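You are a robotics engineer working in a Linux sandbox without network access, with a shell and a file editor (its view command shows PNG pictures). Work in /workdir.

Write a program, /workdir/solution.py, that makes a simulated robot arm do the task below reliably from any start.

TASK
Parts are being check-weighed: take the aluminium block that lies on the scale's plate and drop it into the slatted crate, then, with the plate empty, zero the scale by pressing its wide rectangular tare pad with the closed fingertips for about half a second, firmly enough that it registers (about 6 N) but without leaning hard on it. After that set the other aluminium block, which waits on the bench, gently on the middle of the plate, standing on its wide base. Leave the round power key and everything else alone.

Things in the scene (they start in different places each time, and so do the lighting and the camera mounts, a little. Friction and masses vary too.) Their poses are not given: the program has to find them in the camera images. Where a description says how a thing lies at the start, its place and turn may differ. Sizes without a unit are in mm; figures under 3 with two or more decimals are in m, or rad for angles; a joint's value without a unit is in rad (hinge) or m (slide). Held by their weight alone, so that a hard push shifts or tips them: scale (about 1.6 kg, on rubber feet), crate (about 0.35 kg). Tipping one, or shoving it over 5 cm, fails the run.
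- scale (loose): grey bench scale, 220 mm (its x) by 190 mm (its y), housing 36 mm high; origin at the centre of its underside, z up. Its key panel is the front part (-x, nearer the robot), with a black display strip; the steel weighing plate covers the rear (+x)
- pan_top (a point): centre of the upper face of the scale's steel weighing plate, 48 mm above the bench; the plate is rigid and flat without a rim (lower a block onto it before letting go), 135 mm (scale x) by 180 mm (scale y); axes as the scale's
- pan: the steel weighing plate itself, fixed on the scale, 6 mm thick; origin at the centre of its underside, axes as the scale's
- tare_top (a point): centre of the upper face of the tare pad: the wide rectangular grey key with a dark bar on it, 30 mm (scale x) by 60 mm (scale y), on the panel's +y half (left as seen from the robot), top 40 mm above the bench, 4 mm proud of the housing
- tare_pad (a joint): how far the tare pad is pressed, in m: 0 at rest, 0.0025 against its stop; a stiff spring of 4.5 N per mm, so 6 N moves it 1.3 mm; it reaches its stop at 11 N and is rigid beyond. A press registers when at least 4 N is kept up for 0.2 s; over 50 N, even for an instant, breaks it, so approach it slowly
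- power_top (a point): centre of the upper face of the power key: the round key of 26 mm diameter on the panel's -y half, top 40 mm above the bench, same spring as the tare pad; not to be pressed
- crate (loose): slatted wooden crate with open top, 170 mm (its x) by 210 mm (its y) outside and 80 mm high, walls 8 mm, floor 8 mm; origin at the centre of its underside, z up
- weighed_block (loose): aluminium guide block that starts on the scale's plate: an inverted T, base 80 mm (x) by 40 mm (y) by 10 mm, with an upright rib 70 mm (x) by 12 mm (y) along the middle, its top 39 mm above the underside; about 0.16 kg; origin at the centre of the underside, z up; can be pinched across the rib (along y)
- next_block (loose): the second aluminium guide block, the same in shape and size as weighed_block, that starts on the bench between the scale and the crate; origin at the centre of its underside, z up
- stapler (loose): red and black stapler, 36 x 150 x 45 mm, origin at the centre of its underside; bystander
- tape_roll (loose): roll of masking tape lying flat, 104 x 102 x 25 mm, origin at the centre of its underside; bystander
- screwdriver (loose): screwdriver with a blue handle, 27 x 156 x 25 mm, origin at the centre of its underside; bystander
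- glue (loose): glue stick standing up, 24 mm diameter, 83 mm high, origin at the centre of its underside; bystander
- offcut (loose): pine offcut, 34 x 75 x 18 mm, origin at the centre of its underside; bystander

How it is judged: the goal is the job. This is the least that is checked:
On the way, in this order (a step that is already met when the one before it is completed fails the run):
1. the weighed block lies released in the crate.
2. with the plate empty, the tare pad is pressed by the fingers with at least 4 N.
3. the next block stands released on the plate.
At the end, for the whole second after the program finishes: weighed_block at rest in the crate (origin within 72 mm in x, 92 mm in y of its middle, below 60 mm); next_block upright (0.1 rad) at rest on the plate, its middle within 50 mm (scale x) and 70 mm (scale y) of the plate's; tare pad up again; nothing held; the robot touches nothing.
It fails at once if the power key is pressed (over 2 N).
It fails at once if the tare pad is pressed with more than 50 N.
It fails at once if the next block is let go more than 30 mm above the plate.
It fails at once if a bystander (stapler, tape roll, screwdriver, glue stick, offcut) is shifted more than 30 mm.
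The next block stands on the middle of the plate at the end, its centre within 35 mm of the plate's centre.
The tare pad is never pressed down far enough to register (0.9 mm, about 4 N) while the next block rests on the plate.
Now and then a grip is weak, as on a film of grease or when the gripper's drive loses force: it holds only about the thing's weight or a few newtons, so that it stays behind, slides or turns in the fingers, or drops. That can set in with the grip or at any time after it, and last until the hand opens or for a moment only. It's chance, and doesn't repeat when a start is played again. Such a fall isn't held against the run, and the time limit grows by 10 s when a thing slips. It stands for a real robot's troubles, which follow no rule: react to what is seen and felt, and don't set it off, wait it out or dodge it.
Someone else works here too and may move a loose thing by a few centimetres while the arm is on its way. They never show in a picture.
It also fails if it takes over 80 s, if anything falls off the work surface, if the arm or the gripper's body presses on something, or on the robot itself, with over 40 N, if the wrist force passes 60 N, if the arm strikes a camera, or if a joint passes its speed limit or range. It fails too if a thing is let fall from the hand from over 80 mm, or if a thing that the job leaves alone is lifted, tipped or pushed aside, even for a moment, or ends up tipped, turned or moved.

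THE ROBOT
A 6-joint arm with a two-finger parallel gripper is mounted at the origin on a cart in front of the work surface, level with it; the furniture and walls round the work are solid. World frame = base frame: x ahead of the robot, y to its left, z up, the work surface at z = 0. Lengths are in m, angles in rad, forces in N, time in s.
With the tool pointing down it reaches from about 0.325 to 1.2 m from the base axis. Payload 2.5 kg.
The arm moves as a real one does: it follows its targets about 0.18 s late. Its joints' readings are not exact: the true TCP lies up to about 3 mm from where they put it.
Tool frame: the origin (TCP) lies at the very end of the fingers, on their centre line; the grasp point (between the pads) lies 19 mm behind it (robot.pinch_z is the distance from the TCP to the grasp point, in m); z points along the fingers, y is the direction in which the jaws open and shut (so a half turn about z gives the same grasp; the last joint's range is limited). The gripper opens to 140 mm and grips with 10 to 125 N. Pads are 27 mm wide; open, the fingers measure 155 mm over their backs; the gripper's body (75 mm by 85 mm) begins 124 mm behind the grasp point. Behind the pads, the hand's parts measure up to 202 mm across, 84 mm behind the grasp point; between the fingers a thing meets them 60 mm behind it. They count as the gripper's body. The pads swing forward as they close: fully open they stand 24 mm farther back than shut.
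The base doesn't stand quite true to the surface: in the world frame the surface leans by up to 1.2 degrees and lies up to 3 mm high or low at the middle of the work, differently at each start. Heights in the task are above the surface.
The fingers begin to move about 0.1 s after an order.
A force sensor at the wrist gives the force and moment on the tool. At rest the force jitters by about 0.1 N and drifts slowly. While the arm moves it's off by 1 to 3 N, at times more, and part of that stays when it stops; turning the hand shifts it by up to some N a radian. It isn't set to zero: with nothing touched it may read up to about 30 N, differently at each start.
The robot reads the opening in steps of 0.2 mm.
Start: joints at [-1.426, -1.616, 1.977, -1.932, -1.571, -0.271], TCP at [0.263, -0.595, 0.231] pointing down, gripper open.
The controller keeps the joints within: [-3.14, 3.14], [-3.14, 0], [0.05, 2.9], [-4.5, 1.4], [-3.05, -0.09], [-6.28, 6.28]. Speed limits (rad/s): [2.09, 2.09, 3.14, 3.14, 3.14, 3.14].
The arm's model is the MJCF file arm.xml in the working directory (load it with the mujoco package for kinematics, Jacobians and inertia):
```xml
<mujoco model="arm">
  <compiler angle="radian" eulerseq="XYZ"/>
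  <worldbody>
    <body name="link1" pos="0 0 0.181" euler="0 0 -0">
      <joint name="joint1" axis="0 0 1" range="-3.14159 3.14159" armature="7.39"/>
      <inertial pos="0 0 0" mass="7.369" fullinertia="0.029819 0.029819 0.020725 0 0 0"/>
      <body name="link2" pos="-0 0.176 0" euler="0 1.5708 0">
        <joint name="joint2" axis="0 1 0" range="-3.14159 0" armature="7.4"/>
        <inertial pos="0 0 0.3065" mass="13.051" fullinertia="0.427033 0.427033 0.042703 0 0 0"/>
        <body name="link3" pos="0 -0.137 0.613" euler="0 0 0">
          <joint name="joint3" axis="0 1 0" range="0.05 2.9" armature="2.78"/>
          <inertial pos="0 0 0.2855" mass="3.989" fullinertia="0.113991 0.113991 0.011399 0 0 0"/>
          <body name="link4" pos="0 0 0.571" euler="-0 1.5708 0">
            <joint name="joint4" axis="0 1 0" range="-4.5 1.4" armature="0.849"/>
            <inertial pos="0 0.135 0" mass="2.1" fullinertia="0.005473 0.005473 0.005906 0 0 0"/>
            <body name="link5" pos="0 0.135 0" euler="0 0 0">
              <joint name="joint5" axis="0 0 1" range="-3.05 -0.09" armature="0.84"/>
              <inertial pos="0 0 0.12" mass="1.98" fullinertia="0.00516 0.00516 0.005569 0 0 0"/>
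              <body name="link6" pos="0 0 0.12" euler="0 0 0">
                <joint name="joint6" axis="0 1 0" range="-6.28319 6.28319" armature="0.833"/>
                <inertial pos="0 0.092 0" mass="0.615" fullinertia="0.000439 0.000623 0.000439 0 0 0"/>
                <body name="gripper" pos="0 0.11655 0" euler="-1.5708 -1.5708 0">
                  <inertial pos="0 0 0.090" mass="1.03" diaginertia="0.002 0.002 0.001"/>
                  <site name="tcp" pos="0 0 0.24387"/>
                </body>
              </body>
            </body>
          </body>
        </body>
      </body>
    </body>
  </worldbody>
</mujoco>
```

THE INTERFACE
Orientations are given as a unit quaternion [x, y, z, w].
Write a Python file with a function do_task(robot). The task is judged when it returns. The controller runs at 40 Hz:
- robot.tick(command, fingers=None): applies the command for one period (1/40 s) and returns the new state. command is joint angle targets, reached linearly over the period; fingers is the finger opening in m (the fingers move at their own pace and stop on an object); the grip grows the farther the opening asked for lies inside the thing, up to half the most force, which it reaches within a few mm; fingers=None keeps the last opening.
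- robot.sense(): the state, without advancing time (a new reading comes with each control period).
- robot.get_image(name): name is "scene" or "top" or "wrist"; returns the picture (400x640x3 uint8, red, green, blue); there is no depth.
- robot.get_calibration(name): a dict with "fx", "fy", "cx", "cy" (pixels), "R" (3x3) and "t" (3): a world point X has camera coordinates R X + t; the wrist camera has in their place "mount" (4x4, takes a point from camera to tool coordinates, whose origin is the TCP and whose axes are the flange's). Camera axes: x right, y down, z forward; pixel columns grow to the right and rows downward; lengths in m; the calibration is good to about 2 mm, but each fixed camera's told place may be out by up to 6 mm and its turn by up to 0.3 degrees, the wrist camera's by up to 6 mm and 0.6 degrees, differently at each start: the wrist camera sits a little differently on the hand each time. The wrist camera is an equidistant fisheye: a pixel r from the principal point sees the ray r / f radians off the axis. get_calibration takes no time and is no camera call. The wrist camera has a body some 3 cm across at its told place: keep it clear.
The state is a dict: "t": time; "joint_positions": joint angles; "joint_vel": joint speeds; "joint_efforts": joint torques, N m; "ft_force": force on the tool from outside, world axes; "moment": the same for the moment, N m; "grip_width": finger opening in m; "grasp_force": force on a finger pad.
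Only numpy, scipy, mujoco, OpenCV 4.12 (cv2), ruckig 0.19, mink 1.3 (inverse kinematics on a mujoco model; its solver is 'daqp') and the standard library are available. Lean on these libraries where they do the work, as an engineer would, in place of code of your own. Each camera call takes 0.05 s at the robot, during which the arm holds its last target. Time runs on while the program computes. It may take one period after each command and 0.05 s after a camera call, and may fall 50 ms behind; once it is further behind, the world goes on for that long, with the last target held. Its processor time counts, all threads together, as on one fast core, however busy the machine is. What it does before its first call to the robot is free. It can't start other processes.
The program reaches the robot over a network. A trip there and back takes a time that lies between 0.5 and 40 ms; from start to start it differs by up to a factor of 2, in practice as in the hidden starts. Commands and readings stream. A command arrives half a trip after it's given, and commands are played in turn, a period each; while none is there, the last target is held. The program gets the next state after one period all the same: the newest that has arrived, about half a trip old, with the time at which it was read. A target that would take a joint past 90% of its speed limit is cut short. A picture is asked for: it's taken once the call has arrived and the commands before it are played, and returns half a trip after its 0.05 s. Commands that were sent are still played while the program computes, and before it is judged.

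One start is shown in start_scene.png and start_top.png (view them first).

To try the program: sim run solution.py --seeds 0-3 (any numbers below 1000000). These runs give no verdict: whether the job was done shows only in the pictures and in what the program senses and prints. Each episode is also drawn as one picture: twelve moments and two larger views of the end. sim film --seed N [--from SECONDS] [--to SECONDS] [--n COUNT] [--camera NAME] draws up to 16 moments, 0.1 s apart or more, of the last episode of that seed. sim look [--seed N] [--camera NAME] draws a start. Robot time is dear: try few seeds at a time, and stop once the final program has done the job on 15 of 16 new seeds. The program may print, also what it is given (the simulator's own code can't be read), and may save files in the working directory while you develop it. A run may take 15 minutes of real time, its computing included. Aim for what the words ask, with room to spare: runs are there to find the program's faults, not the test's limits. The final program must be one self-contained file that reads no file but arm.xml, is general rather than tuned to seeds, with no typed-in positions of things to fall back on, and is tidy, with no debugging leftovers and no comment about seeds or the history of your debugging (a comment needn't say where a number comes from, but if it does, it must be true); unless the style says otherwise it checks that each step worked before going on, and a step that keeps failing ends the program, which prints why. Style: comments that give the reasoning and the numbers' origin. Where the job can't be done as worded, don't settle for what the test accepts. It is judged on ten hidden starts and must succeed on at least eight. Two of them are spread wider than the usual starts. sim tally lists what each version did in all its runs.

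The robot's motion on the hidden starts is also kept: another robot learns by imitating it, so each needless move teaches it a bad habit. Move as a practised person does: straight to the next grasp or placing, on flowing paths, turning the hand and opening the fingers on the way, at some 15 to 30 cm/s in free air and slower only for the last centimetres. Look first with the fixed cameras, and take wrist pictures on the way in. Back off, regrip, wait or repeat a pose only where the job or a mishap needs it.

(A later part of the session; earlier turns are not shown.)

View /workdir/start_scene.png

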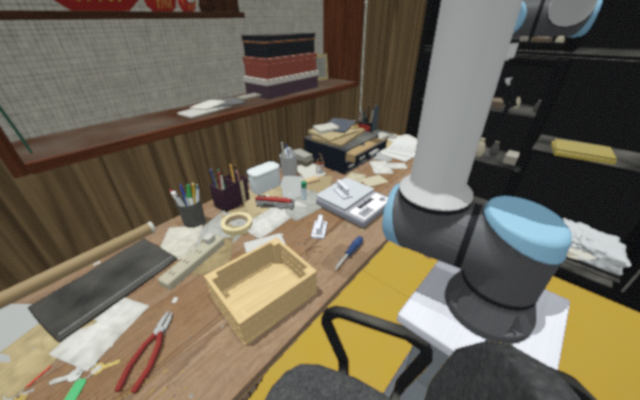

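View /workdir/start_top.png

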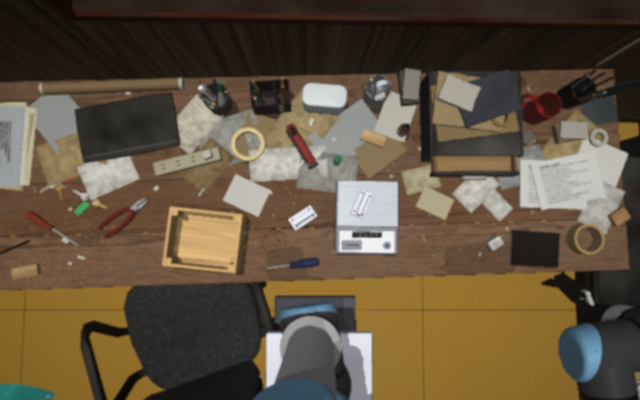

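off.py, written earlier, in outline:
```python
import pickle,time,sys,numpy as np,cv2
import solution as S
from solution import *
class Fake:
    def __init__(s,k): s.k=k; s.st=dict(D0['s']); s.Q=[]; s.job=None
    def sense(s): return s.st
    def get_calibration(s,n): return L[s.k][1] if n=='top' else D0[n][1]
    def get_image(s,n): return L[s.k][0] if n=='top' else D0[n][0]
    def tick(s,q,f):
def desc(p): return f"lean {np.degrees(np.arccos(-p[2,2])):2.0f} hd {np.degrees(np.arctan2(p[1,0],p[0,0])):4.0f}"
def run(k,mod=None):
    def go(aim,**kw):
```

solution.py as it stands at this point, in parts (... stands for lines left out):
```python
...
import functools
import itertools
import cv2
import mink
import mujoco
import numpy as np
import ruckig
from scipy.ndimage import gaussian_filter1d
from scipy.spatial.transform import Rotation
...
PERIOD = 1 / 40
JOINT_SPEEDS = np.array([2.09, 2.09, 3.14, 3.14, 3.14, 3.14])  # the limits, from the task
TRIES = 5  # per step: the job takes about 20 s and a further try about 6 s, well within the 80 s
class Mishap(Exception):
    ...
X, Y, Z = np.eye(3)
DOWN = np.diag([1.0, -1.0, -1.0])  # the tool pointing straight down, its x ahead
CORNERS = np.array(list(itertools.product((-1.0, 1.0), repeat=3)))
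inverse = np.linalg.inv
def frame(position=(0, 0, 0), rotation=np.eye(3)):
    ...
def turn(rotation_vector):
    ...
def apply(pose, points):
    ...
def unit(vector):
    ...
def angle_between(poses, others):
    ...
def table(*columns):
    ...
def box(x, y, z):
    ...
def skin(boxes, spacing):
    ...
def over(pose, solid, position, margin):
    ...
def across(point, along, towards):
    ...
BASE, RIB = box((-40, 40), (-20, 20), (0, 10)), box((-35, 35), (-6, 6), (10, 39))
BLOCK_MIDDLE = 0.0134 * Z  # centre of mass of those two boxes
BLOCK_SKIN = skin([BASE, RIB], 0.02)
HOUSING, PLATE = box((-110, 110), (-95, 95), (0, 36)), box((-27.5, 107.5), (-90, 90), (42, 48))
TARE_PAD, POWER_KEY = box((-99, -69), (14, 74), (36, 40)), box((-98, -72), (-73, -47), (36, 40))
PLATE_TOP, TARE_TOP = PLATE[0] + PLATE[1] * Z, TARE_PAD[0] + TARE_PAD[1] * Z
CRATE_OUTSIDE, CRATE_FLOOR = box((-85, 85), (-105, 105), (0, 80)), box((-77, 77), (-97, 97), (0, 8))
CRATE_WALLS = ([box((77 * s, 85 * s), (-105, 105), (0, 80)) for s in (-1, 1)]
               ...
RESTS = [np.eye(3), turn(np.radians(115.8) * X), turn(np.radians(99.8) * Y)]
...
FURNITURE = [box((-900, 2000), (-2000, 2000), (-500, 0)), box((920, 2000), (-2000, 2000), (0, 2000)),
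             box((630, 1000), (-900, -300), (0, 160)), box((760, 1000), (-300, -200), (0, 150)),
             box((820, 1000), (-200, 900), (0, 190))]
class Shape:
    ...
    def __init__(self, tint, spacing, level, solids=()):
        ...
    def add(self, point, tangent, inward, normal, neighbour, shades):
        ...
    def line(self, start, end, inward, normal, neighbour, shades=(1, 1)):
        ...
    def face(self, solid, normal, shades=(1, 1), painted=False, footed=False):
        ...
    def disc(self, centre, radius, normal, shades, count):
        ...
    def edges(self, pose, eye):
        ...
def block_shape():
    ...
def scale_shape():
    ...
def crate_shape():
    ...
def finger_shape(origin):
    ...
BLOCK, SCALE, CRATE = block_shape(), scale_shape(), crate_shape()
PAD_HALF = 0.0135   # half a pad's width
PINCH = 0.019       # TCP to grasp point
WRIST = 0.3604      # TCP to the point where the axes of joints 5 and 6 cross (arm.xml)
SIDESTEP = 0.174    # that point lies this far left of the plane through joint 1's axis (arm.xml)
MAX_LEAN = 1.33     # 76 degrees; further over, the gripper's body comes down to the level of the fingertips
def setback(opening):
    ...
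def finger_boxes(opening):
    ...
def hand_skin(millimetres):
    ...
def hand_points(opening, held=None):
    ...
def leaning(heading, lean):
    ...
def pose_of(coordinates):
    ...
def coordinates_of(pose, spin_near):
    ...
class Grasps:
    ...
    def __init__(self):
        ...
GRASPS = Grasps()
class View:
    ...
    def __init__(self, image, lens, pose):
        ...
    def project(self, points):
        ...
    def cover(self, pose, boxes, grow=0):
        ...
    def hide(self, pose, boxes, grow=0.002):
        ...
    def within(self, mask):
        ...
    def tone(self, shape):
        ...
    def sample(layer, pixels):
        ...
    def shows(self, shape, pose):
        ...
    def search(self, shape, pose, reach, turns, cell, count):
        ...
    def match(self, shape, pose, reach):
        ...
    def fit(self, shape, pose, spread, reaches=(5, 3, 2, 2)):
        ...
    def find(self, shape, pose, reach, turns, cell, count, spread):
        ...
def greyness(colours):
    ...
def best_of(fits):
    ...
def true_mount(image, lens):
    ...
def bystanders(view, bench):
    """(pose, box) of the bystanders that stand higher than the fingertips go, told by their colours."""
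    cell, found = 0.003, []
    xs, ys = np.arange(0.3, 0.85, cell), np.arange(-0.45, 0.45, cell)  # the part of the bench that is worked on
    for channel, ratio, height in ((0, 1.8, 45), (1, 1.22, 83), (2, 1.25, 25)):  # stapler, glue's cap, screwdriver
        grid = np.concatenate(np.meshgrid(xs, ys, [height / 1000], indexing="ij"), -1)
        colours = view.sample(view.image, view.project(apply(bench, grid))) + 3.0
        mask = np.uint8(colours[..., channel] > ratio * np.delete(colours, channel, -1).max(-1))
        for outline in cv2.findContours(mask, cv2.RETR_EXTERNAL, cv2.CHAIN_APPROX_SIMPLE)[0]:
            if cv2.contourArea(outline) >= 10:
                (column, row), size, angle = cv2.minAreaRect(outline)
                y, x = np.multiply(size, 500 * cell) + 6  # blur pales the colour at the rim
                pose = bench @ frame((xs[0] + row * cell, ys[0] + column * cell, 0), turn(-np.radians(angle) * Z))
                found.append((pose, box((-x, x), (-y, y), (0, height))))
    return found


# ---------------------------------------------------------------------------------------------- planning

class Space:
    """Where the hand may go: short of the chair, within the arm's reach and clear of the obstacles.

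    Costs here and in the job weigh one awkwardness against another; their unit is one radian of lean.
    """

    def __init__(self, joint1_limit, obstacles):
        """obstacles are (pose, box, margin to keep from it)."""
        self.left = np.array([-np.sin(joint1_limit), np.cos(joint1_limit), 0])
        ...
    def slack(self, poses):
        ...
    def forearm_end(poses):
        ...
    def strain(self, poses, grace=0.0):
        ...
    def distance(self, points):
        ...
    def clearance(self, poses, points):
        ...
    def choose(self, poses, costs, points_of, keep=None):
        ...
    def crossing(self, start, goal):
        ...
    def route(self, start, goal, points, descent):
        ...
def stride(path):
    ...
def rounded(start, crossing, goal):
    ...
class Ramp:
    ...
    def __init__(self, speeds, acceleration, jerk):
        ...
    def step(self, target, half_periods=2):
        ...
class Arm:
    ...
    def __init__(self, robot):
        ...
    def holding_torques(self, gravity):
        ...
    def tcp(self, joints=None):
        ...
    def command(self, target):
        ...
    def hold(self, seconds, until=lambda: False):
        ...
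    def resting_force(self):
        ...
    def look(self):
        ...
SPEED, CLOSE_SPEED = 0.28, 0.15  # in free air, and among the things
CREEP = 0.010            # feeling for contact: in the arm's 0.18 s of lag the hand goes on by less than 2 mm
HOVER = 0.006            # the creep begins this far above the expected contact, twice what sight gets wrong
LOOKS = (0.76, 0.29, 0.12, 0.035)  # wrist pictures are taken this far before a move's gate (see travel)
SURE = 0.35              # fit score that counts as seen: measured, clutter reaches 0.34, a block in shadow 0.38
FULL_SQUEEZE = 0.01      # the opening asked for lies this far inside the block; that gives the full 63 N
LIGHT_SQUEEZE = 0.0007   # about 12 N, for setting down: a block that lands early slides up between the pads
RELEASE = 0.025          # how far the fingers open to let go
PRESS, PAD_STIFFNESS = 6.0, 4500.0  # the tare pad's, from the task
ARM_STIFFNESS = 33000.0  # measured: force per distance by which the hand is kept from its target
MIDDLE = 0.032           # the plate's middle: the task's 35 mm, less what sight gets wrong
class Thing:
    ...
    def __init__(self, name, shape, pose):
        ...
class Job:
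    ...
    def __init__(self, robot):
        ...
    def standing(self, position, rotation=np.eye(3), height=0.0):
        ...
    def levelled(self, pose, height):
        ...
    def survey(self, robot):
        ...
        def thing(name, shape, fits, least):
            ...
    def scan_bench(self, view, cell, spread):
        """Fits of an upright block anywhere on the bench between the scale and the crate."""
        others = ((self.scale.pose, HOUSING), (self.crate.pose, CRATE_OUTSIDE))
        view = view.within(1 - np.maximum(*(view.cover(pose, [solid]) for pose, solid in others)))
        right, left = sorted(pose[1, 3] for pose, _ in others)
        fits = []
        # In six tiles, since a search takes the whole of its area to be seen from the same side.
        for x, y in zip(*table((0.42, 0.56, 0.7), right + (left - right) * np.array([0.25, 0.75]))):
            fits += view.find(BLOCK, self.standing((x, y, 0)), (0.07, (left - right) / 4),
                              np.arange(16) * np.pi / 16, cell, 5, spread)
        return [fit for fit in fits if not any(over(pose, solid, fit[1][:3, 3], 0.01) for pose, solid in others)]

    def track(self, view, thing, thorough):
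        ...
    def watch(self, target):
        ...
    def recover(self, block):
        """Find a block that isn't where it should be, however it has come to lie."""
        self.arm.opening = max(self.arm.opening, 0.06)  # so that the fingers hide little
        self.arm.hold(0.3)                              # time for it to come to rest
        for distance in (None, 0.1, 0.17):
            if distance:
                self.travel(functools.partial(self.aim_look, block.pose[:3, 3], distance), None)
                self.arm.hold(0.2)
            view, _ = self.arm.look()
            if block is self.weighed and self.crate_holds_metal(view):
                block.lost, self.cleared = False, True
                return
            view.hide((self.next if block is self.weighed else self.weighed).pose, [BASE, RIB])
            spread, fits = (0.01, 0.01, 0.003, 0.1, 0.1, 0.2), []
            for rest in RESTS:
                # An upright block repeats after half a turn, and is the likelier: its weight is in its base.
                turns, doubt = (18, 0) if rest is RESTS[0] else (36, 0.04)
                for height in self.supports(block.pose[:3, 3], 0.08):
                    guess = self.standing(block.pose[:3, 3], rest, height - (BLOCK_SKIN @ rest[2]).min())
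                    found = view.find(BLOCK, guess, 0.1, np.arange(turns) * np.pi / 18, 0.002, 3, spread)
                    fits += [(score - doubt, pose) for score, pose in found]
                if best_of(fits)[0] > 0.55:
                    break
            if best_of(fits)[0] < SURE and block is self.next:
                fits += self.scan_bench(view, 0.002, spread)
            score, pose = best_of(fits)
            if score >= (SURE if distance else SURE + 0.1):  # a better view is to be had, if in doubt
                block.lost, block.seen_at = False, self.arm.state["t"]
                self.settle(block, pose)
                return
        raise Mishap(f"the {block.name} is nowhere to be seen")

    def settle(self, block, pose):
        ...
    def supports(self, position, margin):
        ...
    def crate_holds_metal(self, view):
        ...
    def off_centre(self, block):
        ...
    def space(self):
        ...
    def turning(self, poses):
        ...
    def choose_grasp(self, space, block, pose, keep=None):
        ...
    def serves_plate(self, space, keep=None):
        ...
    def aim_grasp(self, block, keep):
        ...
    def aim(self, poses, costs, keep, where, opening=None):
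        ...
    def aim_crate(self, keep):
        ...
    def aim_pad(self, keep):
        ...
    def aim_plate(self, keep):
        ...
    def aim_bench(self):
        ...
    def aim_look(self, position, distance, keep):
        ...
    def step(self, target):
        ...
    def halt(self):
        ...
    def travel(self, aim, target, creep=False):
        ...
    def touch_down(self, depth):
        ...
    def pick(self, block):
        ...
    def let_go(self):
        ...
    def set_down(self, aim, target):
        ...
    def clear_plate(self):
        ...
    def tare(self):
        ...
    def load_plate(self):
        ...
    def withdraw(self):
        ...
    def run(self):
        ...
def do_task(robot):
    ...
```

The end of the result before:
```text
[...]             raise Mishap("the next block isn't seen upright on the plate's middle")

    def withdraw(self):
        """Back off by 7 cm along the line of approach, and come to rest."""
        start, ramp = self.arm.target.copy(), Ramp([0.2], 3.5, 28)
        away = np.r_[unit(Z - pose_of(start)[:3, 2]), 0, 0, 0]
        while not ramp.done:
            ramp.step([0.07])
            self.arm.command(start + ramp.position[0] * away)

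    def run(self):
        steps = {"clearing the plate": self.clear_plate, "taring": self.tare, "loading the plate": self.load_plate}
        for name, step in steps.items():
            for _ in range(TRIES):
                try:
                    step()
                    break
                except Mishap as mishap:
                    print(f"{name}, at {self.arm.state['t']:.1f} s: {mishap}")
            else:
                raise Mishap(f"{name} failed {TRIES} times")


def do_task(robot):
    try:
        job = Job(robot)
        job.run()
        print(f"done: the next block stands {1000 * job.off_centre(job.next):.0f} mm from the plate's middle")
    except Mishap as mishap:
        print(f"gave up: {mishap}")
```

```bash
cd /workdir && cat > tv.py <<'E'
from off import *
import v9
J=[v9.Job(Fake(k)) for k in range(48)]
T=[j.next.pose[:3,3] for j in J]
T[14]=pickle.load(open('d/r14.pkl','rb'))['views'][8][1][3][1][:3,3]
def scan(j,view,xs,rx,cell,n,nt):
    others = ((j.scale.pose, HOUSING), (j.crate.pose, CRATE_OUTSIDE))
    view = view.within(1 - np.maximum(*(view.cover(pose, [solid]) for pose, solid in others)))
    right, left = sorted(pose[1, 3] for pose, _ in others); fits=[]
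    for x, y in zip(*table(xs, right + (left - right) * np.array([0.25, 0.75]))):
        fits += view.find(BLOCK, j.standing((x, y, 0)), (rx, (left - right) / 4), np.arange(nt) * np.pi / nt, cell, n, (0.02, 0.02, 1e-4, 1e-4, 1e-4, 0.2))
    return [fit for fit in fits if not any(over(pose, solid, fit[1][:3, 3], 0.01) for pose, solid in others)]
for var in [((.42,.56,.7),.07,.0025,2,16),((.42,.56,.7),.07,.002,3,24),((.42,.56,.7),.07,.0025,3,24),((.41,.51,.61,.71),.05,.0025,2,16),((.41,.51,.61,.71),.05,.002,2,20),((.40,.50,.60,.70),.05,.002,2,20),((.41,.51,.61,.71),.05,.002,3,24)]:
    t=time.process_time(); bad=[]; 
    for k,j in enumerate(J):
        im,c=L[k]; v=View(im,c,inverse(frame(c['t'],c['R']))); s,p=best_of(scan(j,v,*var))
        if np.linalg.norm(p[:2,3]-T[k][:2])>.012: bad.append(k)
    print(var,bad,round((time.process_time()-t)/48,2),flush=True)
E
python3 tv.py
```

```text
((0.42, 0.56, 0.7), 0.07, 0.0025, 2, 16) [2, 14] 0.26
((0.42, 0.56, 0.7), 0.07, 0.002, 3, 24) [2, 6, 14] 0.37
((0.42, 0.56, 0.7), 0.07, 0.0025, 3, 24) [2, 14] 0.37
((0.41, 0.51, 0.61, 0.71), 0.05, 0.0025, 2, 16) [14] 0.34
((0.41, 0.51, 0.61, 0.71), 0.05, 0.002, 2, 20) [14] 0.37
((0.4, 0.5, 0.6, 0.7), 0.05, 0.002, 2, 20) [14] 0.34
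((0.41, 0.51, 0.61, 0.71), 0.05, 0.002, 3, 24) [14] 0.45
```

```bash
cd /workdir && python3 - <<'E'
s=open('solution.py').read()
def rep(a,b,n=1):
    global s
    assert s.count(a)==n,(a,s.count(a))
    s=s.replace(a,b)
rep("# In six tiles,","# In eight tiles,")
rep("(0.42, 0.56, 0.7), right","(0.41, 0.51, 0.61, 0.71), right")
rep("(0.07, (left - right) / 4)","(0.05, (left - right) / 4)")
rep("cell, 5, spread)","cell, 2, spread)")
rep("block.lost, self.cleared = False, True","block.pose, block.lost, self.cleared = self.crate.pose, False, True")
rep("Costs here and in the job weigh one awkwardness against another; their unit is one radian of lean.","Costs, here and in the job, weigh one awkwardness against another by judgement. A radian of lean costs 1.")
open('solution.py','w').write(s)
E
sed -n '1,60p;296,345p;500,625p' solution.py; awk 'length>120{print FILENAME":"FNR": "length}' solution.py; python3 off.py | grep "FAIL\|PARK"
```

```text
"""Check-weighing: weighed block into the crate, tare the scale, next block onto the plate.

Seeing    Edge models of the scale, crate and blocks are searched for in the top picture and then
          followed in wrist pictures taken on the way in, so a thing that was moved is caught.
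Reaching  An office chair stands where the arm's shoulder would swing to serve the left half of the
          bench. Joint 1 is held short of it, and the hand leans over to make up the reach. Every hand
          pose is the cheapest of many candidates that is within reach and clear of everything.
Moving    Each move is one rounded arc from contact to contact, corrected in flight.
Checking  Grips are checked by width and force all the way, the press by force and give, both placings
          by sight. A step that goes wrong is tried again from where things then lie.

Poses are 4x4 matrices in the base frame. Box and outline figures are in mm, all else is in SI units.
"""
import functools
import itertools

import cv2
import mink
import mujoco
import numpy as np
import ruckig
from scipy.ndimage import gaussian_filter1d
from scipy.spatial.transform import Rotation

cv2.setNumThreads(1)  # all threads' time is charged, so more of them gain nothing

PERIOD = 1 / 40
JOINT_SPEEDS = np.array([2.09, 2.09, 3.14, 3.14, 3.14, 3.14])  # the limits, from the task
TRIES = 5  # per step: the job takes about 20 s and a further try about 6 s, well within the 80 s


class Mishap(Exception):
    """Something went wrong that another try may cure."""


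# ---------------------------------------------------------------------------------------------- geometry

X, Y, Z = np.eye(3)
DOWN = np.diag([1.0, -1.0, -1.0])  # the tool pointing straight down, its x ahead
CORNERS = np.array(list(itertools.product((-1.0, 1.0), repeat=3)))
inverse = np.linalg.inv


def frame(position=(0, 0, 0), rotation=np.eye(3)):
    """A pose, or a stack of them if the arguments are stacks."""
    pose = np.zeros(np.broadcast_shapes(np.shape(position)[:-1], rotation.shape[:-2]) + (4, 4))
    pose[..., :3, :3], pose[..., :3, 3], pose[..., 3, 3] = rotation, position, 1
    return pose


def turn(rotation_vector):
    return Rotation.from_rotvec(rotation_vector).as_matrix()


def apply(pose, points):
    """Points of the pose's frame in the frame outside it."""
    return np.asarray(points) @ pose[:3, :3].T + pose[:3, 3]


def unit(vector):
    pose is where the hand goes and held where the block then sits in it. They differ for skewed grasps,
    in which the closing jaws swivel the block: a way out when neither of its axes suits the hand's lean.
    """

    def __init__(self):
        pitches, steep = np.radians(np.arange(-90, 91, 5)), np.radians((-75, -70, -65, 65, 70, 75))
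        sides, ends, shifts = (0, np.pi), (-np.pi / 2, np.pi / 2), (-0.024, -0.016, -0.008, 0)
        # Columns: heading, pitch, shift along the heading, skew, width, height of the pads' lowest corner, cost.
        families = [
            table(sides, pitches, shifts, np.radians(np.arange(-40, 41, 10)), 0.012, 0.015, 0),  # across the rib
            # By the rib's last 22 or 14 mm, for the utmost reach. The block may sag a little in this grip.
            table(sides, steep, -0.032, np.radians(np.arange(-20, 21, 10)), 0.012, 0.015, 1),
            table(sides, steep, -0.04, 0, 0.012, 0.015, 1),
            # Far askew: one pad swings the block round by its near end, which leaves it up to 20 mm further off.
            table(sides, steep, (-0.012, -0.006), np.radians((-60, -50, 50, 60)), 0.012, 0.015, 1.5),
            # By the rib's ends. At a pinch it may be skewed, but by less than its diagonal, atan(12/70).
            table(ends, pitches, (-0.006, 0), 0, 0.070, 0.015, 0.4),
            table(ends, steep, (-0.011, -0.006), np.radians((-8, 0, 8)), 0.070, 0.015, 1.5),
            # By the base's ends, from any side: the way to take a toppled block.
            table(ends, 2 * pitches, shifts, 0, 0.080, 0.003, 2.5)]
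        heading, self.pitch, shift, self.skew, self.width, corner, cost = np.hstack(families)
        rotation = leaning(heading, self.pitch)
        # The grasp point lies over the block's middle, with the pads 5 mm above the base if on the rib.
        forward = PINCH * np.sin(self.pitch) + shift * np.sign(self.pitch + 1e-6)
        tips = np.c_[forward * np.cos(heading), forward * np.sin(heading), corner + PAD_HALF * abs(np.sin(self.pitch))]
        square = frame(tips + setback(self.width)[:, None] * rotation[:, :, 2], rotation)
        self.pose, self.held = frame(rotation=turn(self.skew[:, None] * Z)) @ square, inverse(square)
        self.opening = self.width + 0.036 + 0.06 * abs(np.sin(self.skew))  # 18 mm to spare on each side
        self.cost = cost + 2 * abs(self.skew) + 12 * abs(shift) + 30 * abs(shift * self.skew)
        self.reach = np.linalg.norm((square @ (0, 0, -WRIST, 1))[:, :2], axis=1)  # wrist to block, seen from above


GRASPS = Grasps()


# ------------------------------------------------------------------------------------------------ seeing

class View:
    """One picture, with the lens and the camera's pose."""

    def __init__(self, image, lens, pose):
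        self.image, self.lens, self.pose, self.eye = image, lens, pose, pose[:3, 3]
        self.free = np.pad(np.ones(np.subtract(image.shape[:2], 4), np.uint8), 2)  # the pixels that count
        self.tones = {}

    def project(self, points):
        p, lens = (points - self.eye) @ self.pose[:3, :3], self.lens
        if "mount" in lens:  # the wrist's equidistant fisheye
            radius = np.hypot(p[..., 0], p[..., 1]) + 1e-12
            gain = np.arctan2(radius, p[..., 2]) / radius

# ---------------------------------------------------------------------------------------------- planning

class Space:
    """Where the hand may go: short of the chair, within the arm's reach and clear of the obstacles.

    Costs, here and in the job, weigh one awkwardness against another by judgement. A radian of lean costs 1.
    """

    def __init__(self, joint1_limit, obstacles):
        """obstacles are (pose, box, margin to keep from it)."""
        self.left = np.array([-np.sin(joint1_limit), np.cos(joint1_limit), 0])
        self.axes = np.float32([pose[:3, :3].T for pose, _, _ in obstacles]).transpose(1, 0, 2)
        centres = np.float32([apply(pose, solid[0]) for pose, solid, _ in obstacles])
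        self.centres = (self.axes * centres).sum(-1)[..., None]
        self.halves = np.float32([solid[1] + margin for _, solid, margin in obstacles]).T[..., None]

    def slack(self, poses):
        """How much further left these hand poses could be shifted before joint 1 is at its limit."""
        return SIDESTEP - (poses[..., :3, 3] - WRIST * poses[..., :3, 2]) @ self.left

    @staticmethod
    def forearm_end(poses):
        """The two ends of joint 4's housing, and its distance ahead of the base axis (lengths from arm.xml)."""
        wrist = poses[..., :3, 3] - WRIST * poses[..., :3, 2]
        radius = np.maximum(np.hypot(wrist[..., 0], wrist[..., 1]), SIDESTEP)
        joint1 = (np.arctan2(wrist[..., 1], wrist[..., 0]) - np.arcsin(SIDESTEP / radius))[..., None]
        ahead, side = np.cos(joint1) * X + np.sin(joint1) * Y, np.cos(joint1) * Y - np.sin(joint1) * X
        end = wrist + 0.12 * unit(np.cross(side, poses[..., :3, 2]))
        return np.stack([end, end - 0.17 * side], -2), (end * ahead).sum(-1)

    def strain(self, poses, grace=0.0):
        """The cost of holding the hand so: leaning is avoided, and 25 mm of slack is welcome. Infinite
        past the chair by more than grace, past the greatest lean, or with the elbow folded beyond 2.7 rad."""
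        lean, slack = np.arccos(np.clip(-poses[..., 2, 2], -1, 1)), self.slack(poses) + grace
        ends, ahead = self.forearm_end(poses)
        from_shoulder = np.hypot(ahead, ends[..., 0, 2] - 0.181)
        possible = (slack >= 0) & (lean <= MAX_LEAN) & (ahead > 0.2) & (from_shoulder > 0.27)
        under = np.maximum(-poses[..., 2, 0] - 0.05, 0)  # a camera under the hand sees things too flat
        cost = lean + 2 * np.maximum(lean - 1, 0) + 12 * np.maximum(0.025 - slack, 0) + 1.5 * under
        return np.where(possible, cost, np.inf)

    def distance(self, points):
        local = (self.axes.reshape(-1, 3) @ np.float32(points).reshape(-1, 3).T).reshape(self.axes.shape[:2] + (-1,))
        return (abs(local - self.centres) - self.halves).max(0).min(0).reshape(points.shape[:-1])

    def clearance(self, poses, points):
        """The least distance from the obstacles of the hand's points and of joint 4's housing (65 mm radius)."""
        hand = self.distance(points @ poses[..., :3, :3].swapaxes(-1, -2) + poses[..., None, :3, 3])
        return np.minimum(hand.min(-1), self.distance(self.forearm_end(poses)[0]).min(-1) - 0.065)

    def choose(self, poses, costs, points_of, keep=None):
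        """Index of the best of the candidate poses, or None. points_of(index) gives the hand's points.

        Margins may be cut into by 4 mm, at a price. New pictures mustn't make the hand dither, so the
        earlier choice, keep, gets a head start and is forgiven the 3 mm by which pictures disagree.
        (If it is then past joint 1's limit, the inverse kinematics lean the hand a little further.)
        """
        grace, best, least = 0.003, None, np.inf
        if keep is not None:
            cut = max(-self.clearance(poses[keep], points_of(keep)) - grace, 0)
            if cut < 0.004:
                least = costs[keep] + self.strain(poses[keep], grace) + 250 * cut - 0.5
                best = keep if np.isfinite(least) else None
            costs = costs + 0.5 * angle_between(poses, poses[keep])  # if it must go, then for a similar one
        costs = costs + self.strain(poses)
        for k in np.argsort(costs)[:1000]:  # more would take too long, and be too awkward to want
            if costs[k] >= least:
                break
            cut = max(-self.clearance(poses[k], points_of(k)), 0)
            if cut < 0.004 and costs[k] + 250 * cut < least:
                best, least = k, costs[k] + 250 * cut
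        return best

    def crossing(self, start, goal):
        """Coordinates from start to goal. The lean swings round with the spin, which keeps a held block
        level, unless that leaves the reach; a straight blend never does."""
        straight = np.linspace(start, goal, 13)
        ends = (straight[[0, -1], 3] + 1j * straight[[0, -1], 4]) * np.exp(-1j * straight[[0, -1], 5])
        lean = np.linspace(*ends, 13) * np.exp(1j * straight[:, 5])
        swung = np.c_[straight[:, :3], lean.real, lean.imag, straight[:, 5]]
        return swung if np.isfinite(self.strain(pose_of(swung[1:-1]))).all() else straight

    def route(self, start, goal, points, descent):
        """(distances, coordinates) along the lowest rounded arc from start to goal that keeps 20 mm clear.

        It leaves a contact upwards by at least 40 mm and comes down by at least descent, if possible halfway
        between the vertical and the tool's axis, which keeps the goal in the camera's sight.
        """
        ends = np.array([start, goal])
        at_ends = self.clearance(pose_of(ends), points)
        lowest = ends[:, 2] + (0.04 * (at_ends[0] < 0.02), descent)
        options = []
        for level, slant in itertools.product(lowest.min() + 0.02 * np.arange(10), (1, 0)):
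            corners = ends.copy()
            corners[:, 2] = np.maximum(lowest, level)
            backwards = -ends[:, 3:5] / (1 + np.sqrt(1 - (ends[:, 3:5] ** 2).sum(1, keepdims=True)))
            corners[:, :2] += slant * backwards * (corners - ends)[:, 2:3]
            distances, path, across_leg = rounded(start, self.crossing(*corners), goal)
            # Near its ends the arc can't be clearer than they are.
            wanted = np.minimum(at_ends[0] + 0.5 * across_leg, at_ends[1] + 0.5 * (across_leg[-1] - across_leg))
            wanted = np.minimum(wanted, 0.02)
            spare = (self.clearance(pose_of(path[::3]), points) - wanted[::3]).min()
            options.append((spare, (distances, path)))
            if spare > -0.003:
                break
        return best_of(options)[1]


def stride(path):
    """Lengths of a path's steps. A radian counts as 0.2 m, so a pure turn runs at 1.4 rad/s at most."""
    poses = pose_of(path)
    shifts, turns = np.linalg.norm(np.diff(path[:, :3], axis=0), axis=1), angle_between(poses[1:], poses[:-1])
    return np.hypot(shifts, 0.2 * turns) + 1e-9


def rounded(start, crossing, goal):
    """(distances, coordinates, distances along the middle leg) of a three-legged path with blurred corners."""
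    fine = np.vstack([start, crossing, goal])
    distances = np.r_[0, np.cumsum(stride(fine))]
    fine = np.c_[fine, np.clip(distances, distances[1], distances[-2]) - distances[1]]
    even = np.linspace(0, distances[-1], int(distances[-1] / 0.005) + 2)
    path = np.stack([np.interp(even, distances, column) for column in fine.T], 1)
    # A blur of 25 mm; mirroring the path through its ends keeps them and their directions.
    path = gaussian_filter1d(np.pad(path, ((20, 20), (0, 0)), "reflect", reflect_type="odd"), 5, axis=0)[20:-20]
    return np.r_[0, np.cumsum(stride(path[:, :6]))], path[:, :6], path[:, 6]
14 0.43 t=10.5 [w12 sk  0 lean 40 hd  100 sl  31] crate lean 36 hd  100 tip  4 z 12 pad lean 37 hd   95 FAIL no grasp on the next block is within reach q1 -0.057 v 0.25 ms [16. 17.]
39 0.53 t=17.8 [w12 sk-20 lean 55 hd  110 sl   6] crate lean 48 hd  100 tip  7 z 12 pad lean 58 hd   95 [w12 sk  0 lean 10 hd   26 sl  22] PARK lean 10 hd   60 tilt1 [w12 sk 20 lean 46 hd   80 sl 224] plate lean 46 hd   80 off  6 q1 -0.004 v 0.60 ms [67. 36.]
```

```bash
cd /workdir && sim run solution.py --seeds 1000-1003
```

```text
seed 1000: ran (22.36 s, 0.12 s of it while the program computed)
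  peaks (forces smoothed over 0.04 s; joint_speed as a share of its limit): {'wrist_N': 9.99, 'joint_speed': 0.29}; upsets: ['crate was moved 30 mm at 2.1 s']
  printed:
    done: the next block stands 9 mm from the plate's middle
seed 1001: ran (17.67 s, 0.18 s of it while the program computed)
  peaks (forces smoothed over 0.04 s; joint_speed as a share of its limit): {'wrist_N': 9.05, 'joint_speed': 0.28}; upsets: ['crate was moved 31 mm at 4.6 s']
  printed:
    done: the next block stands 1 mm from the plate's middle
seed 1002: ran (18.97 s, 0.11 s of it while the program computed)
  peaks (forces smoothed over 0.04 s; joint_speed as a share of its limit): {'wrist_N': 11.64, 'joint_speed': 0.33}
  printed:
    done: the next block stands 7 mm from the plate's middle
seed 1003: ran (17.97 s, 0.09 s of it while the program computed)
  peaks (forces smoothed over 0.04 s; joint_speed as a share of its limit): {'wrist_N': 14.64, 'joint_speed': 0.26}; upsets: ['crate was moved 34 mm at 4.9 s']
  printed:
    done: the next block stands 2 mm from the plate's middle
seed 1000 drawn, picture: /workdir/pics/film_38_1000.png
seed 1001 drawn, picture: /workdir/pics/film_38_1001.png
seed 1002 drawn, picture: /workdir/pics/film_38_1002.png
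seed 1003 drawn, picture: /workdir/pics/film_38_1003.png
4 run
```

```bash
cd /workdir && cat > ends.py <<'E'
import sys,glob,cv2,numpy as np
o=[]
for s in sys.argv[1:]:
    f=max(glob.glob(f'pics/film_*_{s}.png'),key=lambda x:int(x.split('_')[1])); im=cv2.imread(f)[675:]
    t=np.hstack([im[60:400,100:520],im[60:400,680:1140]]).copy(); cv2.putText(t,s,(5,20),0,.7,(0,255,255),2); o.append(t)
cv2.imwrite('m.png',np.vstack([np.hstack(o[i:i+2]) for i in range(0,len(o),2)]))
E
python3 ends.py 1000 1001 1002 1003; sim tally | tail -2
```

View /workdir/m.png

```text
version 20, dev.py: 1 runs, on seeds 12; peak wrist force 13 N, highest fall 67 mm, largest shift of a thing to be left alone 0 mm
version 21, solution.py as it stands: 4 runs, on seeds 1000-1003; peak wrist force 15 N, highest fall 10 mm, largest shift of a thing to be left alone 0 mm
```

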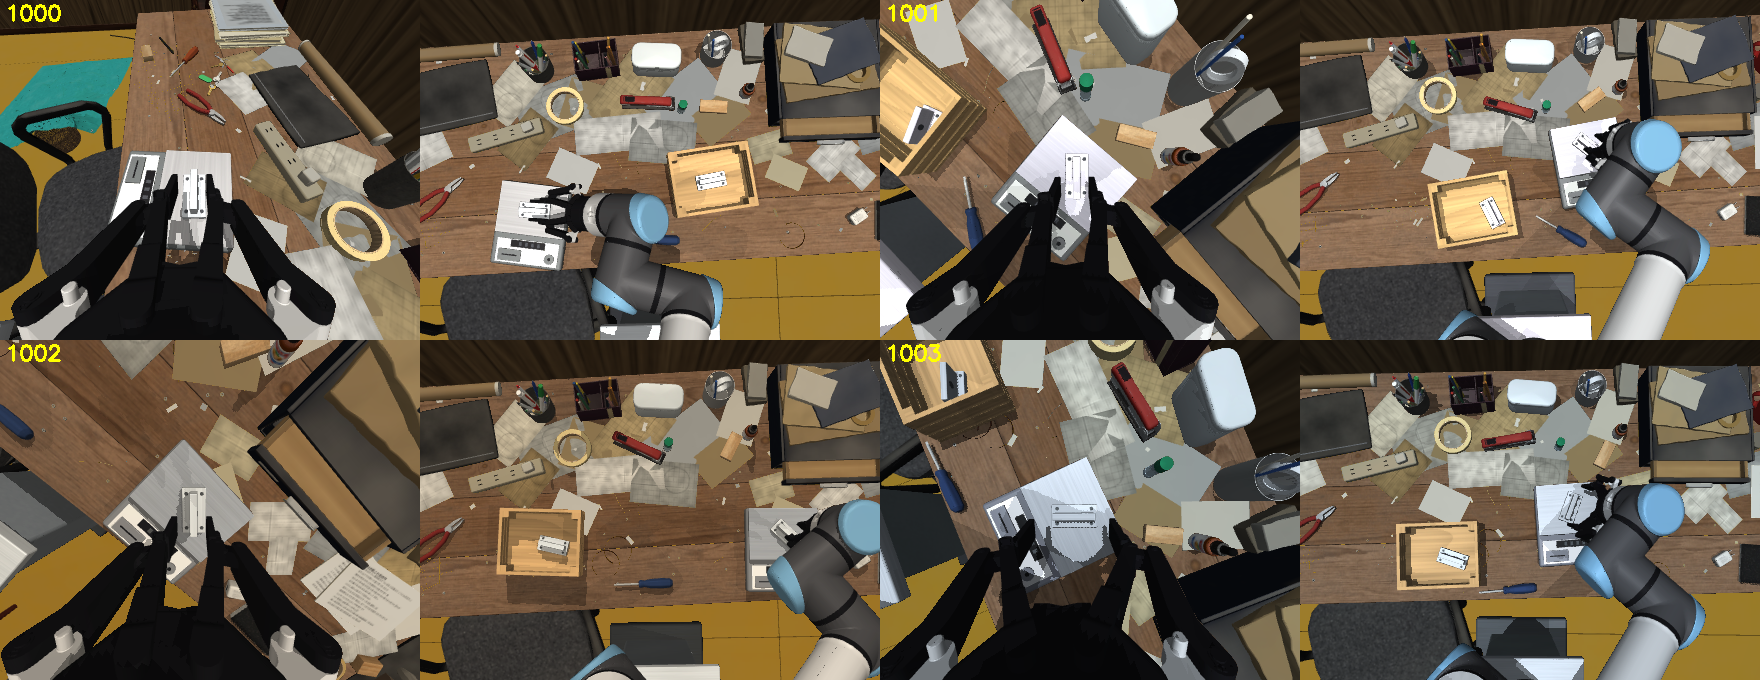

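```bash
cd /workdir && sim run solution.py --seeds 1004-1007 | grep -v drawn; python3 ends.py 1004 1005 1006 1007
```

View /workdir/m.png

```text
seed 1004: ran (19.49 s)
  peaks (forces smoothed over 0.04 s; joint_speed as a share of its limit): {'wrist_N': 10.1, 'joint_speed': 0.37}; upsets: ['crate was moved 32 mm at 5.6 s']
  printed:
    done: the next block stands 1 mm from the plate's middle
seed 1005: ran (18.82 s, 0.2 s of it while the program computed)
  peaks (forces smoothed over 0.04 s; joint_speed as a share of its limit): {'wrist_N': 11.03, 'joint_speed': 0.34}
  printed:
    done: the next block stands 4 mm from the plate's middle
seed 1006: ran (19.95 s, 0.09 s of it while the program computed)
  peaks (forces smoothed over 0.04 s; joint_speed as a share of its limit): {'wrist_N': 10.73, 'joint_speed': 0.36}; upsets: ['crate was moved 27 mm at 1.8 s']
  printed:
    done: the next block stands 2 mm from the plate's middle
seed 1007: ran (21.19 s, 0.07 s of it while the program computed)
  peaks (forces smoothed over 0.04 s; joint_speed as a share of its limit): {'wrist_N': 9.83, 'joint_speed': 0.36}; upsets: ['crate was moved 19 mm at 2.2 s']
  printed:
    done: the next block stands 11 mm from the plate's middle
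4 run
```

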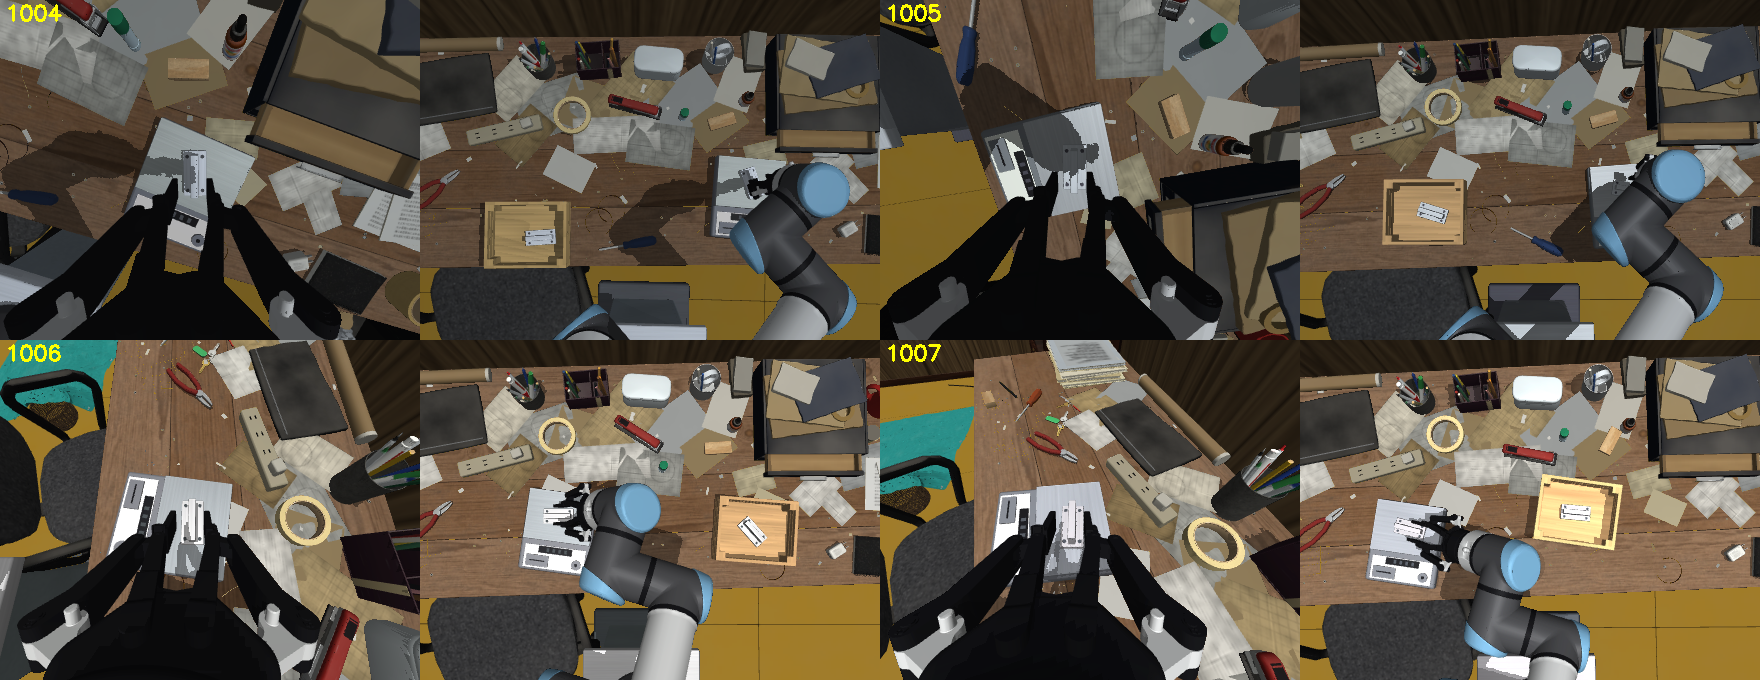

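```bash
cd /workdir && sim run solution.py --seeds 1008-1011 | grep -v drawn; python3 ends.py 1008 1009 1010 1011
```

View /workdir/m.png

```text
seed 1008: ran (25.86 s, 0.57 s of it while the program computed)
  peaks (forces smoothed over 0.04 s; joint_speed as a share of its limit): {'wrist_N': 15.23, 'joint_speed': 0.43}; upsets: ['crate was moved 19 mm at 2.5 s']
  printed:
    loading the plate, at 19.2 s: the next block was set down for a grasp that reaches the plate
    done: the next block stands 12 mm from the plate's middle
seed 1009: ran (21.45 s, 0.17 s of it while the program computed)
  peaks (forces smoothed over 0.04 s; joint_speed as a share of its limit): {'wrist_N': 12.73, 'joint_speed': 0.29}; upsets: ['crate was moved 32 mm at 1.8 s']
  printed:
    done: the next block stands 1 mm from the plate's middle
seed 1010: ran (22.57 s, 0.28 s of it while the program computed)
  peaks (forces smoothed over 0.04 s; joint_speed as a share of its limit): {'wrist_N': 9.91, 'joint_speed': 0.32}
  printed:
    done: the next block stands 15 mm from the plate's middle
seed 1011: ran (20.17 s, 0.11 s of it while the program computed)
  peaks (forces smoothed over 0.04 s; joint_speed as a share of its limit): {'wrist_N': 9.37, 'joint_speed': 0.35}; upsets: ['crate was moved 32 mm at 6.3 s']
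  printed:
    done: the next block stands 1 mm from the plate's middle
4 run
```

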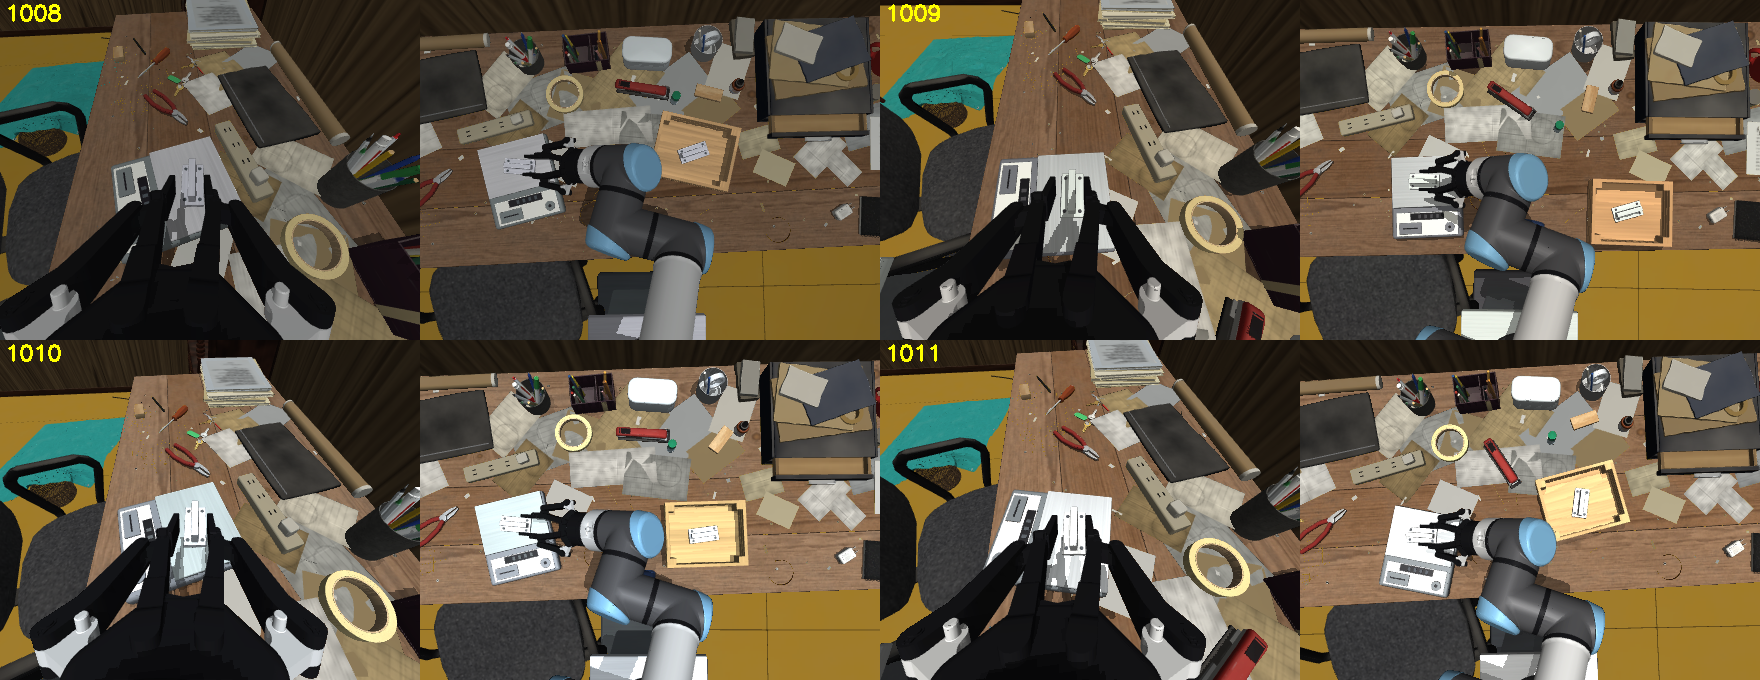

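```bash
cd /workdir && sim run solution.py --seeds 1012-1015 | grep -v drawn; python3 ends.py 1012 1013 1014 1015; sim tally
```

View /workdir/m.png

```text
seed 1012: ran (19.46 s, 0.15 s of it while the program computed)
  peaks (forces smoothed over 0.04 s; joint_speed as a share of its limit): {'wrist_N': 8.1, 'joint_speed': 0.35}
  printed:
    done: the next block stands 0 mm from the plate's middle
seed 1013: ran (20.6 s, 0.13 s of it while the program computed)
  peaks (forces smoothed over 0.04 s; joint_speed as a share of its limit): {'wrist_N': 9.64, 'joint_speed': 0.36}; upsets: ['crate was moved 30 mm at 6.7 s']
  printed:
    done: the next block stands 1 mm from the plate's middle
seed 1014: ran (21.18 s, 0.08 s of it while the program computed)
  peaks (forces smoothed over 0.04 s; joint_speed as a share of its limit): {'wrist_N': 19.26, 'joint_speed': 0.36}
  printed:
    done: the next block stands 5 mm from the plate's middle
seed 1015: ran (20.39 s, 0.11 s of it while the program computed)
  peaks (forces smoothed over 0.04 s; joint_speed as a share of its limit): {'wrist_N': 14.87, 'joint_speed': 0.29}; upsets: ['crate was moved 29 mm at 6.4 s']
  printed:
    done: the next block stands 1 mm from the plate's middle
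4 run
versions 1-9: 23 runs
version 10, dev.py: 1 runs, on seeds 39; peak wrist force 29 N, highest fall 10 mm, largest shift of a thing to be left alone 0 mm
version 11, dev.py: 1 runs, on seeds 39; peak wrist force 19 N, highest fall 8 mm, largest shift of a thing to be left alone 0 mm
version 12, dev.py: 1 runs, on seeds 18; peak wrist force 22 N, highest fall 5 mm, largest shift of a thing to be left alone 0 mm
version 13, dev.py: 1 runs, on seeds 2; peak wrist force 63 N, highest fall 12 mm, largest shift of a thing to be left alone 0 mm
version 14, dev.py: 1 runs, on seeds 18; peak wrist force 8 N, highest fall 6 mm, largest shift of a thing to be left alone 0 mm
version 15, dev.py: 1 runs, on seeds 2; peak wrist force 16 N, highest fall 10 mm, largest shift of a thing to be left alone 1 mm
version 16, dev.py: 1 runs, on seeds 7; peak wrist force 17 N, highest fall 11 mm, largest shift of a thing to be left alone 0 mm
version 17, dev.py: 1 runs, on seeds 16; peak wrist force 14 N, highest fall 10 mm, largest shift of a thing to be left alone 0 mm
version 18, dev.py: 1 runs, on seeds 16; peak wrist force 14 N, highest fall 11 mm, largest shift of a thing to be left alone 0 mm
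version 19, dev.py: 1 runs, on seeds 16; peak wrist force 14 N, highest fall 10 mm, largest shift of a thing to be left alone 0 mm
version 20, dev.py: 1 runs, on seeds 12; peak wrist force 13 N, highest fall 67 mm, largest shift of a thing to be left alone 0 mm
version 21, solution.py as it stands: 16 runs, on seeds 1000-1015; peak wrist force 19 N, highest fall 10 mm, largest shift of a thing to be left alone 0 mm
```

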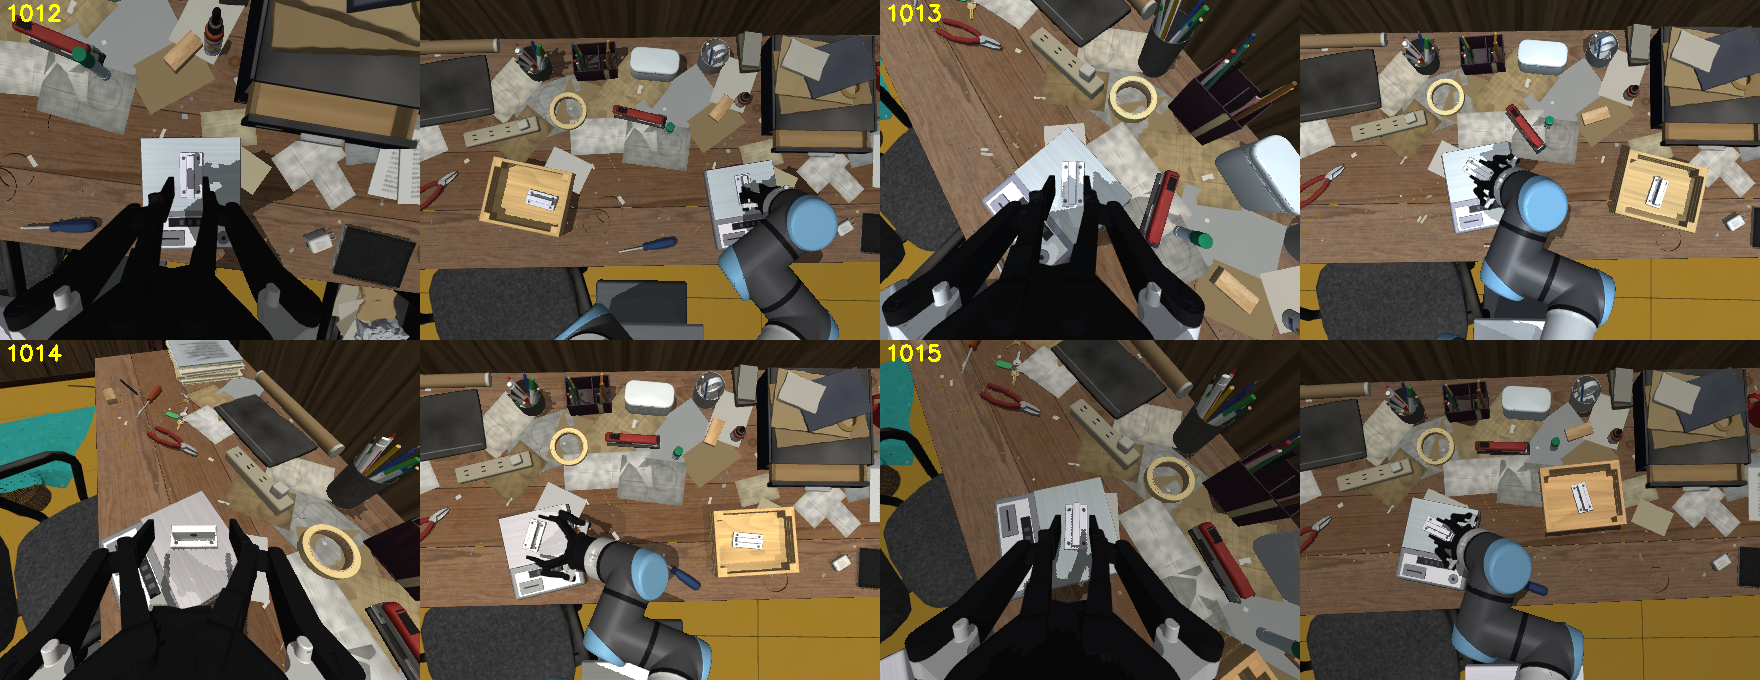

